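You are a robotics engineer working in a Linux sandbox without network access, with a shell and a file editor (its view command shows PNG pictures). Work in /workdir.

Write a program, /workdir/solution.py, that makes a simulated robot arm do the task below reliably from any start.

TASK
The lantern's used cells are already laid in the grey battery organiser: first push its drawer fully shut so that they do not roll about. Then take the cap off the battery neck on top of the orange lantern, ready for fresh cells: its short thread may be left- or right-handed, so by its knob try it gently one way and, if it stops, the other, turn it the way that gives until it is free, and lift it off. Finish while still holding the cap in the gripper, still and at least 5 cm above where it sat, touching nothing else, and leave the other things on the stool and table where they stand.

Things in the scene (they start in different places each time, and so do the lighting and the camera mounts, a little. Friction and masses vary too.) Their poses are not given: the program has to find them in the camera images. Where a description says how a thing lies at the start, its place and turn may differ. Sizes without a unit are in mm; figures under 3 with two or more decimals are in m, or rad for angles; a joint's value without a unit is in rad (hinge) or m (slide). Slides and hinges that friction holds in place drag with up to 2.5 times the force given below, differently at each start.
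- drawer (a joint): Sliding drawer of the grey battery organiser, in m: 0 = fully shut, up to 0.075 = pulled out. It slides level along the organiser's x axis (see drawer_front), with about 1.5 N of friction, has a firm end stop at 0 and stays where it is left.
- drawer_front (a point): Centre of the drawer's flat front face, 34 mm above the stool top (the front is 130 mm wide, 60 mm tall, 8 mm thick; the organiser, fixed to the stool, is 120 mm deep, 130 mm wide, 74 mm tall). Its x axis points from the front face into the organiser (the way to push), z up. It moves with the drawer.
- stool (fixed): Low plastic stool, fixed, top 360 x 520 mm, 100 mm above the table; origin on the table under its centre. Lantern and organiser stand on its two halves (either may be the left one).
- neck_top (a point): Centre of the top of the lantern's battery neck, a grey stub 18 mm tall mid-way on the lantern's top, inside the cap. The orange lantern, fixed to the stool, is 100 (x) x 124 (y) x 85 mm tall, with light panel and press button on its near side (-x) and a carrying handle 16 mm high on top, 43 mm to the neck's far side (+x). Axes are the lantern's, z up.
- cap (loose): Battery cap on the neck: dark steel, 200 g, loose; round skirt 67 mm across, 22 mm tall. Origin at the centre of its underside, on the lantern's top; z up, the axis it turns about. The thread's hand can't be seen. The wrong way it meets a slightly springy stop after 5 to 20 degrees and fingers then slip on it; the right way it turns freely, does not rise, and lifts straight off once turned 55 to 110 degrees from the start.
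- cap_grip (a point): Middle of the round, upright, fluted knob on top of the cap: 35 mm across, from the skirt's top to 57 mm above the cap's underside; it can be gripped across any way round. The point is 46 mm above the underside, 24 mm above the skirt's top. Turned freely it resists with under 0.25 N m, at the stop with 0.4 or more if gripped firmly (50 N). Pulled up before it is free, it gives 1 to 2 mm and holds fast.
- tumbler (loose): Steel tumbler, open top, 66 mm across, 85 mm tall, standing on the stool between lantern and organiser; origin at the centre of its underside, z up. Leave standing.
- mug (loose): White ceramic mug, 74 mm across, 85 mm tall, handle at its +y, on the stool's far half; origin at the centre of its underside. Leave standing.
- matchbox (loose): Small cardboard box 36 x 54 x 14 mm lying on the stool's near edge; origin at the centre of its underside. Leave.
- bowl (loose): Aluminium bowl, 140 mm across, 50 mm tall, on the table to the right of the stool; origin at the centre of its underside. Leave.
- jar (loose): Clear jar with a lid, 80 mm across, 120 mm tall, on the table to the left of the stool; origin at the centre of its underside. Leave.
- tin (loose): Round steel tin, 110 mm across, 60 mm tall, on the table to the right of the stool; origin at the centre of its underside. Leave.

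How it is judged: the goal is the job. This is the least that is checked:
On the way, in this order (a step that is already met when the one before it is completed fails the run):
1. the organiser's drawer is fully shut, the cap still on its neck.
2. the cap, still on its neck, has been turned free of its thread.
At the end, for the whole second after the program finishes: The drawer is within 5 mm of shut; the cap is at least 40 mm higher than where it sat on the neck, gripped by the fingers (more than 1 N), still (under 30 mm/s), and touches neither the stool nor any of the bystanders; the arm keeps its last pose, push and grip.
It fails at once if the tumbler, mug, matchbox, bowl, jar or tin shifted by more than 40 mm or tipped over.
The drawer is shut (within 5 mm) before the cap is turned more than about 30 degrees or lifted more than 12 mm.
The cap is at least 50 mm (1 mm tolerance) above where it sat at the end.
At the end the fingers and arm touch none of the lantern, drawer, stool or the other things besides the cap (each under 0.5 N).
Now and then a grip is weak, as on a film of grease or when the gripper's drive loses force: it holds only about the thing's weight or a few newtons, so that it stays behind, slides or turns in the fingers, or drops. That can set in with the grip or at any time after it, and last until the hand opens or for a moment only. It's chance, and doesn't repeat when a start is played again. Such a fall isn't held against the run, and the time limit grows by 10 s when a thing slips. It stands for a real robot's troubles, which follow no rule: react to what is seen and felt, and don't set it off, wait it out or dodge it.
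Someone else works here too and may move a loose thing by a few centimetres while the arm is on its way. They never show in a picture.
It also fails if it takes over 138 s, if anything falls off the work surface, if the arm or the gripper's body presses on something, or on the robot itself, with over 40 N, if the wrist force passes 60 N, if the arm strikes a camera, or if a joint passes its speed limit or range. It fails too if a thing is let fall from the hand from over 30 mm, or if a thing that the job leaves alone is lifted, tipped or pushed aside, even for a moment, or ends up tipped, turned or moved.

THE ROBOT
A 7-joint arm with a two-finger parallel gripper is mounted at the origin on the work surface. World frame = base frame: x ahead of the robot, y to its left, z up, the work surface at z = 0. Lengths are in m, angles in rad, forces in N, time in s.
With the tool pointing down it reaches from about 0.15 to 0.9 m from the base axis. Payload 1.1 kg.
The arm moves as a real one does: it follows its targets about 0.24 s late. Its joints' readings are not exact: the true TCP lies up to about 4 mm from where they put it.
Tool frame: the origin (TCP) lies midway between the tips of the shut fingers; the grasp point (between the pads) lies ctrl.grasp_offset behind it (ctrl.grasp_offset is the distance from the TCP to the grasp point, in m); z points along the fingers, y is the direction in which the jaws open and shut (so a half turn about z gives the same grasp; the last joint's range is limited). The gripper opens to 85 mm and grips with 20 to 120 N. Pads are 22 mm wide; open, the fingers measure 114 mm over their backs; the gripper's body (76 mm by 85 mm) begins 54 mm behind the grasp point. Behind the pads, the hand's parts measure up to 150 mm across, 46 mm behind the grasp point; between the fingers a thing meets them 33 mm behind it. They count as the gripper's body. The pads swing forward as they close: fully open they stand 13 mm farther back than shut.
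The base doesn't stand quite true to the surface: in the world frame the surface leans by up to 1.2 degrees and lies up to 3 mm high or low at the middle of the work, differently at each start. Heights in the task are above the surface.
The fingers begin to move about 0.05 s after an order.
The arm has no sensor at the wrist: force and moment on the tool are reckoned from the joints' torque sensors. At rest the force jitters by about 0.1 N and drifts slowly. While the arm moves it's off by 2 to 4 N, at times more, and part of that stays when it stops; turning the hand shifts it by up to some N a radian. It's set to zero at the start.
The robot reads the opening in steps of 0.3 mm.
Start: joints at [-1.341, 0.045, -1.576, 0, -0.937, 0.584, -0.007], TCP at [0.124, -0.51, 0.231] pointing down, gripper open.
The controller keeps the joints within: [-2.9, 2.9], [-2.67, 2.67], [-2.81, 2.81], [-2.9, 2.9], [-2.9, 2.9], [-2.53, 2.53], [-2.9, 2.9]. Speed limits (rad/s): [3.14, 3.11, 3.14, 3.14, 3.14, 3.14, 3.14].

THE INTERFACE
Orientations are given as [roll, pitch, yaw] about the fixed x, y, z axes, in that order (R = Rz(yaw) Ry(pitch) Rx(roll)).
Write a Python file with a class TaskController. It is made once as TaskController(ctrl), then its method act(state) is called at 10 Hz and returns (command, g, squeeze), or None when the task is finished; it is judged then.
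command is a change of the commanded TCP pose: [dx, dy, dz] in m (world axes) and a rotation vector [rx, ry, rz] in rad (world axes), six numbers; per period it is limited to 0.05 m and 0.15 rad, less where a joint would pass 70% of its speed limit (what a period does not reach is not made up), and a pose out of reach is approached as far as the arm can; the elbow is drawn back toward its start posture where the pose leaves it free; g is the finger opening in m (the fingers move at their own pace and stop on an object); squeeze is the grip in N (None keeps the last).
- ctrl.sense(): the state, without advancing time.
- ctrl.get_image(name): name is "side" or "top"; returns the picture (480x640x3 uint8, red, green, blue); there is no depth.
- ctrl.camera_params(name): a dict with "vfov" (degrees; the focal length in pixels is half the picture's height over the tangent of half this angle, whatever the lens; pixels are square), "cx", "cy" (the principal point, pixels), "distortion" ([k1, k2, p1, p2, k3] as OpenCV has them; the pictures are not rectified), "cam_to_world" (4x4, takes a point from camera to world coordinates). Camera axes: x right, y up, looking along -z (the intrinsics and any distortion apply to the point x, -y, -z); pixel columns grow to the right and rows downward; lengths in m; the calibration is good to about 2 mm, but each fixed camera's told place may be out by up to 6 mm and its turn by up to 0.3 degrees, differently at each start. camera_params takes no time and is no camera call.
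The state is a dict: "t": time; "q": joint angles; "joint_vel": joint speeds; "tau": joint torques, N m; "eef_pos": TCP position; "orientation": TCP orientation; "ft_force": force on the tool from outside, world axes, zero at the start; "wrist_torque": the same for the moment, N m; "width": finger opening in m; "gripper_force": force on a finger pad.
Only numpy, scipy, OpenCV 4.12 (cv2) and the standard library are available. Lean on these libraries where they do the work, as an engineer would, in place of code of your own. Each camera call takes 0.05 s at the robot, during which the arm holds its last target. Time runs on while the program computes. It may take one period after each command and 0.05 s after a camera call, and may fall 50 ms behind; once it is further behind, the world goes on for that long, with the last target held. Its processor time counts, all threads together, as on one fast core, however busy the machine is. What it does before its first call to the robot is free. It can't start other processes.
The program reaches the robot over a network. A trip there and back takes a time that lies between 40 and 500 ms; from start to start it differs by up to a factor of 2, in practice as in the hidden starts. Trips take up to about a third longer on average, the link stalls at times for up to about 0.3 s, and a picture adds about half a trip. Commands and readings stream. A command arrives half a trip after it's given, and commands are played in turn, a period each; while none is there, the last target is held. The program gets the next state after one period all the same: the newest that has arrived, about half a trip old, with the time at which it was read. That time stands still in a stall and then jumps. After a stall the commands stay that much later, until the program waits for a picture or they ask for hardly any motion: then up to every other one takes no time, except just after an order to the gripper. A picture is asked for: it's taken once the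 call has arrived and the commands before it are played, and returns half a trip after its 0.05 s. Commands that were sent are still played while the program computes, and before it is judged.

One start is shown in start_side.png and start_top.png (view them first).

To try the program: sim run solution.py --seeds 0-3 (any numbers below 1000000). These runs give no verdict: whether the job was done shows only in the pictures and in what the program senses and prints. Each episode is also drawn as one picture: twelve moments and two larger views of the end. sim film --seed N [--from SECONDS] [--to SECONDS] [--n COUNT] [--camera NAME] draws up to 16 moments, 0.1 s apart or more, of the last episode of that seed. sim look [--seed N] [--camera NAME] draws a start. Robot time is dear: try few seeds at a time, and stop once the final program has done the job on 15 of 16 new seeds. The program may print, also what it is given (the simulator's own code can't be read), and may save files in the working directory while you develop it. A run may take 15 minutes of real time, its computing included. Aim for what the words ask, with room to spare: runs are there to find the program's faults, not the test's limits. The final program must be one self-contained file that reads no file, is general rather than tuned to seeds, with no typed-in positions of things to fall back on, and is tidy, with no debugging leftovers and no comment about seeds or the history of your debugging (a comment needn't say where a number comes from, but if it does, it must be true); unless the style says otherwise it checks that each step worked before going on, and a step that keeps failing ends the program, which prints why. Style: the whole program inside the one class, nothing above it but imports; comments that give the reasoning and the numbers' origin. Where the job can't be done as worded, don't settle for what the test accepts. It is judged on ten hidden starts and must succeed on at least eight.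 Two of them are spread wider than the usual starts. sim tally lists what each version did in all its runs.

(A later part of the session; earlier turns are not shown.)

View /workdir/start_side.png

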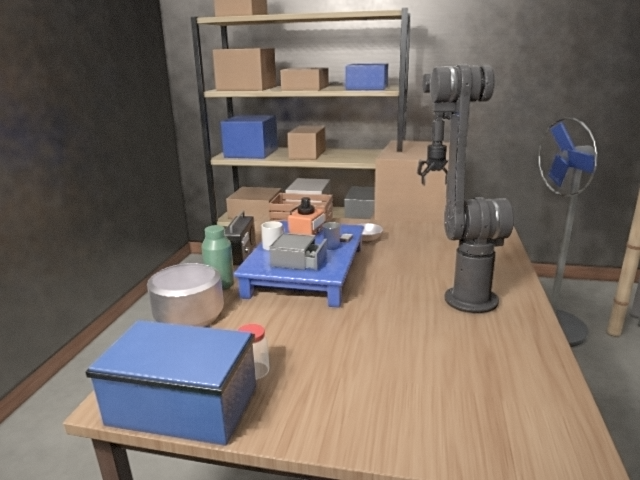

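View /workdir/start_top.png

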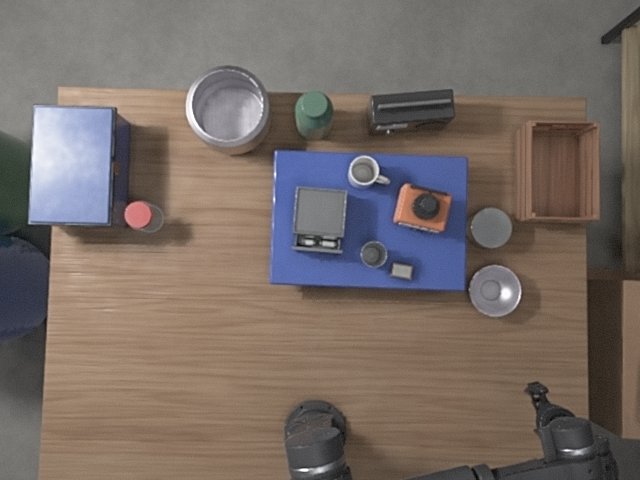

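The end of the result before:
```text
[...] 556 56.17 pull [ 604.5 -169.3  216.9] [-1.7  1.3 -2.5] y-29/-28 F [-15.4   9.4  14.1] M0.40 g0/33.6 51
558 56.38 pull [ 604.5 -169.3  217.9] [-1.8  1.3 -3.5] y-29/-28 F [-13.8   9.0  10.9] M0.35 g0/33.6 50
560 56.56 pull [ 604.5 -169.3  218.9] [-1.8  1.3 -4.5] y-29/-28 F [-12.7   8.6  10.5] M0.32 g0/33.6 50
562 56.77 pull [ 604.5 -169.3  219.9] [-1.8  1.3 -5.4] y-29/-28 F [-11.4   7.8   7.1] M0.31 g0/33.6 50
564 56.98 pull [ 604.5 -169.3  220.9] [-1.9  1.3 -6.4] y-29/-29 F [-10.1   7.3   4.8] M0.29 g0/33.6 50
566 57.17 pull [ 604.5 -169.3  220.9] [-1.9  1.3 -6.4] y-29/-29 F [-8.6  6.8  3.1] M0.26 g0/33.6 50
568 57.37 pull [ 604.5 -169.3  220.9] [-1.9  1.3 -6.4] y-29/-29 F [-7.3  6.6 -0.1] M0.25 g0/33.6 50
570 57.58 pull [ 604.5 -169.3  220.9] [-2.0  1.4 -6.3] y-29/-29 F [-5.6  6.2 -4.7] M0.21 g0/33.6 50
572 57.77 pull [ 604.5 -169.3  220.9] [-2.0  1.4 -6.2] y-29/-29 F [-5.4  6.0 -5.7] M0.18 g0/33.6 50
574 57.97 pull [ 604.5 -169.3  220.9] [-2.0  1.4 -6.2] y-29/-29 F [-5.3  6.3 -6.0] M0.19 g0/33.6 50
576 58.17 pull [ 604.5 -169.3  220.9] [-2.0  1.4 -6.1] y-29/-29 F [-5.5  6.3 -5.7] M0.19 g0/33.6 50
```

```bash
cd /workdir; python3 - <<'E'
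import pickle,numpy as np
np.set_printoptions(precision=2,suppress=True,linewidth=220,floatmode='fixed')
L=pickle.load(open('data/log.pkl','rb'))
for i in list(range(250,276,4))+list(range(338,350))+list(range(390,424,4))+list(range(436,444))+list(range(484,576,3)):
    tag,p,y,g,s=L[i];print(i,tag,s['q'],'t7 %.2f'%s['tau'][6],s['wrist_torque'],s['ft_force'],np.degrees(s['orientation']),'%.1f %.1f'%(s['width']*1e3,s['gripper_force']))
E
```

View /workdir/pics/film_21_0.png

```text
250 top [-0.28  0.28 -1.30  0.00 -0.87  0.70 -1.85] t7 0.40 [-2.06  0.80  0.63] [ -4.70 -12.13   0.31] [180.00  -0.01  90.00] 0.0 0.0
254 top [-0.28  0.28 -1.30  0.00 -0.87  0.70 -1.85] t7 0.47 [-2.09  0.82  0.64] [ -4.46 -12.51   1.64] [180.00  -0.01  90.00] 0.0 0.0
258 top [-0.28  0.28 -1.30  0.00 -0.87  0.70 -1.85] t7 0.48 [-2.18  0.90  0.67] [ -5.11 -12.84   0.43] [180.00  -0.01  90.00] 0.0 0.0
262 top [-0.28  0.28 -1.30  0.00 -0.87  0.69 -1.85] t7 0.50 [-2.23  1.06  0.71] [ -6.28 -13.15   2.80] [179.99  -0.01  90.00] -0.0 1.6
266 top [-0.28  0.28 -1.31  0.00 -0.86  0.69 -1.85] t7 0.43 [-2.00  1.50  0.69] [ -8.47 -12.11  13.71] [179.93   0.01  90.00] -0.0 7.0
270 top [-0.28  0.28 -1.31  0.00 -0.86  0.69 -1.85] t7 0.41 [-1.85  1.75  0.68] [ -9.57 -11.37  21.03] [179.86   0.03  90.00] 0.0 10.6
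274 top [-0.28  0.28 -1.31  0.00 -0.86  0.69 -1.85] t7 0.45 [-1.82  1.87  0.67] [-10.40 -11.22  22.08] [179.83   0.04  90.00] 0.0 11.3
338 close [-0.28  0.29 -1.34 -0.00 -0.85  0.66 -1.85] t7 0.40 [-2.03  0.71  0.62] [ -3.87 -12.00   1.07] [179.97   0.03  90.00] 64.2 0.0
339 close [-0.28  0.29 -1.34 -0.00 -0.85  0.66 -1.85] t7 0.44 [-2.03  0.78  0.62] [ -4.30 -12.02   1.13] [179.98   0.02  90.00] 61.2 0.0
340 close [-0.28  0.29 -1.34 -0.00 -0.85  0.66 -1.85] t7 0.40 [-2.01  0.80  0.63] [ -4.21 -12.07   1.80] [-179.99    0.02   90.00] 57.9 0.0
341 close [-0.28  0.29 -1.34 -0.00 -0.85  0.66 -1.85] t7 0.35 [-1.95  0.80  0.59] [ -4.10 -11.56   2.08] [-179.99    0.01   90.00] 54.9 0.0
342 close [-0.28  0.29 -1.34 -0.00 -0.85  0.66 -1.85] t7 0.41 [-1.98  0.81  0.62] [ -4.15 -11.72   2.06] [-179.98    0.01   90.00] 52.0 0.0
343 close [-0.28  0.29 -1.34 -0.00 -0.85  0.66 -1.85] t7 0.37 [-1.98  0.78  0.62] [ -4.10 -11.73   2.02] [-179.98    0.01   90.00] 49.0 0.0
344 close [-0.28  0.29 -1.34 -0.00 -0.85  0.66 -1.85] t7 0.40 [-1.97  0.77  0.61] [ -3.99 -11.77   1.83] [-179.98    0.01   90.00] 46.1 0.0
345 close [-0.28  0.29 -1.34 -0.00 -0.85  0.65 -1.85] t7 0.37 [-1.97  0.66  0.61] [ -3.54 -11.73   1.62] [179.99   0.02  90.00] 43.1 0.2
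346 close [-0.28  0.29 -1.34 -0.00 -0.85  0.65 -1.85] t7 0.41 [-2.00  0.69  0.61] [ -4.09 -11.73   0.35] [179.97   0.03  90.00] 40.1 0.3
347 close [-0.28  0.29 -1.34 -0.00 -0.85  0.65 -1.85] t7 0.50 [-2.13  0.82  0.66] [ -4.79 -12.49   0.32] [179.96   0.03  90.00] 37.2 0.1
348 close [-0.28  0.29 -1.34  0.00 -0.85  0.65 -1.85] t7 0.51 [-2.12  0.57  0.64] [ -3.05 -12.59   9.94] [179.81   0.05  90.00] 34.5 18.6
349 close [-0.28  0.29 -1.34  0.00 -0.85  0.65 -1.85] t7 0.44 [-2.08  0.58  0.64] [ -3.19 -12.39  10.31] [179.81   0.05  90.00] 34.5 18.8
390 rot [-0.28  0.29 -1.34  0.00 -0.85  0.65 -1.85] t7 0.58 [-1.93  0.76  0.60] [ -4.55 -11.37  -0.28] [-179.99   -0.01   90.00] 75.0 0.0
394 rot [-0.28  0.29 -1.34  0.00 -0.85  0.66 -1.85] t7 0.58 [-1.85  0.72  0.57] [ -4.36 -10.87  -0.44] [-179.96   -0.01   90.00] 75.0 0.0
398 rot [-0.28  0.29 -1.34  0.00 -0.85  0.66 -1.80] t7 0.85 [-1.87  0.84  0.58] [ -5.11 -10.88  -0.57] [-179.98   -0.01   87.21] 75.0 0.0
402 rot [-0.28  0.29 -1.34  0.00 -0.85  0.66 -1.54] t7 0.90 [-1.86  0.98  0.61] [ -6.25 -10.68  -2.06] [-179.98   -0.00   72.22] 75.0 0.0
406 rot [-0.28  0.29 -1.34  0.00 -0.85  0.66 -1.15] t7 0.84 [-1.59  1.05  0.50] [-6.62 -8.70 -2.50] [-179.98    0.01   49.47] 75.0 0.0
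410 rot [-0.28  0.29 -1.34  0.00 -0.85  0.66 -0.71] t7 0.74 [-0.95  1.49  0.46] [-8.84 -5.41 -0.61] [-179.99    0.01   24.49] 75.0 0.0
414 rot [-0.28  0.29 -1.34  0.00 -0.85  0.66 -0.40] t7 0.56 [-0.74  1.27  0.33] [-7.48 -4.44  0.00] [-179.99    0.01    6.55] 75.0 0.0
418 rot [-0.28  0.29 -1.34  0.00 -0.85  0.66 -0.29] t7 0.63 [-0.74  1.42  0.34] [-8.20 -4.23 -0.68] [-179.99    0.01    0.38] 75.0 0.0
422 rot [-0.28  0.29 -1.34  0.00 -0.85  0.66 -0.28] t7 0.52 [-0.73  1.27  0.30] [-7.37 -4.18 -0.43] [-179.99    0.03    0.00] 75.0 0.0
436 close [-0.28  0.29 -1.34  0.00 -0.85  0.66 -0.28] t7 0.55 [-0.69  1.33  0.32] [-7.75 -3.79 -0.55] [-179.99    0.03   -0.01] 46.1 0.0
437 close [-0.28  0.29 -1.34  0.00 -0.85  0.66 -0.28] t7 0.56 [-0.70  1.35  0.31] [-7.83 -3.90 -0.65] [-179.99    0.03   -0.01] 46.1 0.0
438 close [-0.28  0.29 -1.34  0.00 -0.85  0.66 -0.28] t7 0.58 [-0.69  1.38  0.32] [-8.00 -3.86 -0.80] [-179.99    0.03   -0.01] 43.1 0.0
439 close [-0.28  0.29 -1.34  0.00 -0.85  0.66 -0.28] t7 0.53 [-0.46  1.29  0.31] [-7.57 -2.48 -1.10] [-179.99    0.02   -0.01] 40.1 0.5
440 close [-0.28  0.29 -1.34  0.00 -0.85  0.66 -0.28] t7 0.55 [-0.68  1.40  0.34] [-8.29 -4.04 -0.54] [-179.98    0.00   -0.01] 36.8 0.0
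441 close [-0.28  0.29 -1.34  0.00 -0.85  0.66 -0.28] t7 0.57 [0.21 1.69 0.36] [-9.86 -0.30  2.96] [-179.94    0.00   -0.00] 34.5 18.8
442 close [-0.28  0.29 -1.34  0.00 -0.85  0.66 -0.28] t7 0.55 [0.21 1.71 0.36] [-10.00  -0.24   3.44] [-179.94    0.00   -0.00] 34.2 19.8
443 close [-0.28  0.29 -1.34  0.00 -0.85  0.66 -0.28] t7 0.61 [0.21 1.71 0.36] [-9.98 -0.21  3.46] [-179.94    0.00   -0.00] 34.2 19.8
484 try+ [-0.28  0.29 -1.34 -0.00 -0.85  0.66 -0.28] t7 0.59 [-0.23  2.03  0.35] [-11.86  -3.20  11.43] [179.97   0.01  -0.01] 33.6 49.7
487 try+ [-0.28  0.29 -1.34 -0.00 -0.85  0.66 -0.28] t7 0.59 [-0.22  2.05  0.34] [-11.89  -3.24  11.52] [179.97   0.01  -0.01] 33.6 49.7
490 try+ [-0.28  0.29 -1.34 -0.00 -0.85  0.66 -0.28] t7 0.05 [-0.25  1.91  0.29] [-11.18  -3.38  11.22] [179.97   0.01   0.05] 33.6 49.7
493 try+ [-0.28  0.29 -1.34 -0.00 -0.85  0.66 -0.32] t7 -0.05 [-0.31  1.47  0.21] [-8.55 -3.86 10.05] [179.96  -0.02   2.07] 33.6 49.6
496 try+ [-0.28  0.29 -1.34 -0.00 -0.85  0.65 -0.39] t7 0.04 [-0.19  1.39  0.28] [-8.03 -2.73  8.04] [179.94  -0.07   6.49] 33.6 49.6
499 try+ [-0.28  0.29 -1.34 -0.00 -0.85  0.65 -0.49] t7 -0.35 [-1.16  1.51 -0.08] [-8.74 -7.92  9.43] [179.85  -0.11  12.15] 33.6 49.6
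502 try+ [-0.28  0.29 -1.34 -0.00 -0.85  0.65 -0.58] t7 -1.62 [-2.19  1.37 -1.28] [ -8.50 -12.47  10.21] [179.65  -0.08  17.34] 33.6 49.7
505 try+ [-0.28  0.29 -1.34 -0.01 -0.85  0.65 -0.69] t7 -1.14 [-2.66  2.92 -0.91] [-16.46 -15.02  11.47] [179.54   0.13  23.58] 33.6 50.0
508 try+ [-0.28  0.29 -1.34 -0.01 -0.85  0.65 -0.75] t7 -1.36 [-2.76  2.86 -1.06] [-16.36 -14.86  10.95] [179.52   0.29  26.83] 33.6 50.1
511 try+ [-0.28  0.29 -1.34 -0.01 -0.85  0.65 -0.77] t7 -1.56 [-2.93  2.61 -1.32] [-15.31 -15.64  11.07] [179.52   0.32  27.92] 33.6 50.0
514 try- [-0.28  0.29 -1.34 -0.01 -0.85  0.65 -0.77] t7 -1.18 [-3.16  3.06 -0.86] [-17.63 -17.22  10.93] [179.52   0.36  28.20] 33.6 50.1
517 try- [-0.28  0.29 -1.34 -0.01 -0.85  0.65 -0.77] t7 -1.17 [-3.20  3.06 -0.87] [-17.66 -17.37  10.57] [179.52   0.36  28.21] 33.6 50.1
520 try- [-0.28  0.29 -1.34 -0.01 -0.85  0.65 -0.77] t7 -0.62 [-3.22  3.05 -0.86] [-17.68 -17.37  10.58] [179.53   0.36  28.21] 33.6 50.1
523 try- [-0.28  0.29 -1.34 -0.01 -0.85  0.65 -0.74] t7 0.25 [-2.49  3.17 -0.05] [-17.83 -14.27  11.37] [179.55   0.37  26.61] 33.6 50.1
526 try- [-0.28  0.29 -1.34 -0.01 -0.85  0.66 -0.66] t7 0.79 [-0.92  3.03  0.51] [-16.59  -7.05  11.20] [179.69   0.35  21.70] 33.6 50.1
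529 try- [-0.28  0.29 -1.34 -0.01 -0.85  0.66 -0.52] t7 0.90 [-0.03  3.40  0.62] [-19.25  -1.80  15.22] [179.82   0.35  14.06] 33.6 50.4
532 try- [-0.28  0.29 -1.34 -0.00 -0.86  0.66 -0.36] t7 0.87 [0.39 3.44 0.55] [-19.46   0.20  14.86] [179.86   0.37   4.84] 33.6 50.4
535 try- [-0.28  0.29 -1.34 -0.00 -0.86  0.66 -0.21] t7 0.71 [0.67 2.60 0.37] [-14.77   1.48  13.54] [179.86   0.32  -4.09] 33.6 50.3
538 try- [-0.28  0.29 -1.34 -0.00 -0.86  0.66 -0.03] t7 0.70 [1.26 2.65 0.46] [-15.02   5.03  12.98] [179.86   0.29 -14.07] 33.6 50.4
541 try- [-0.28  0.29 -1.34 -0.00 -0.86  0.66  0.10] t7 0.69 [1.51 2.87 0.42] [-16.43   6.60  15.52] [179.90   0.33 -21.46] 33.6 50.7
544 try- [-0.28  0.29 -1.34 -0.00 -0.86  0.66  0.18] t7 0.70 [1.94 3.11 0.47] [-17.87   9.16  14.44] [179.90   0.35 -26.50] 33.6 50.5
547 try- [-0.28  0.29 -1.34 -0.00 -0.86  0.66  0.22] t7 0.69 [1.95 2.86 0.41] [-16.22   9.38  14.09] [179.90   0.36 -28.25] 33.6 50.6
550 pull [-0.28  0.29 -1.34 -0.00 -0.86  0.66  0.22] t7 0.62 [2.05 2.78 0.39] [-15.84   9.89  14.45] [179.90   0.36 -28.45] 33.6 50.6
553 pull [-0.28  0.29 -1.34 -0.00 -0.86  0.66  0.22] t7 0.65 [2.02 2.79 0.41] [-15.92   9.63  14.50] [179.90   0.36 -28.47] 33.6 50.6
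556 pull [-0.28  0.29 -1.34 -0.00 -0.86  0.66  0.22] t7 0.71 [1.97 2.70 0.40] [-15.40   9.44  14.05] [179.90   0.36 -28.47] 33.6 50.6
559 pull [-0.28  0.29 -1.34 -0.00 -0.86  0.66  0.22] t7 0.61 [1.87 2.32 0.34] [-13.29   8.62  10.59] [179.90   0.36 -28.48] 33.6 50.3
562 pull [-0.28  0.29 -1.34 -0.00 -0.86  0.66  0.22] t7 0.57 [1.72 1.99 0.31] [-11.40   7.79   7.06] [179.90   0.37 -28.49] 33.6 50.0
565 pull [-0.28  0.29 -1.34 -0.00 -0.86  0.66  0.22] t7 0.56 [1.60 1.62 0.27] [-9.36  7.17  3.39] [179.90   0.38 -28.50] 33.6 49.6
568 pull [-0.28  0.29 -1.34 -0.00 -0.86  0.66  0.22] t7 0.48 [1.53 1.24 0.25] [-7.26  6.63 -0.12] [179.89   0.39 -28.52] 33.6 49.5
571 pull [-0.28  0.29 -1.34 -0.00 -0.86  0.66  0.22] t7 0.53 [1.35 1.00 0.21] [-5.85  6.32 -5.40] [179.89   0.42 -28.52] 33.6 50.1
574 pull [-0.28  0.29 -1.34 -0.00 -0.86  0.66  0.22] t7 0.39 [1.34 0.94 0.19] [-5.31  6.33 -5.96] [179.90   0.43 -28.53] 33.6 50.1
```

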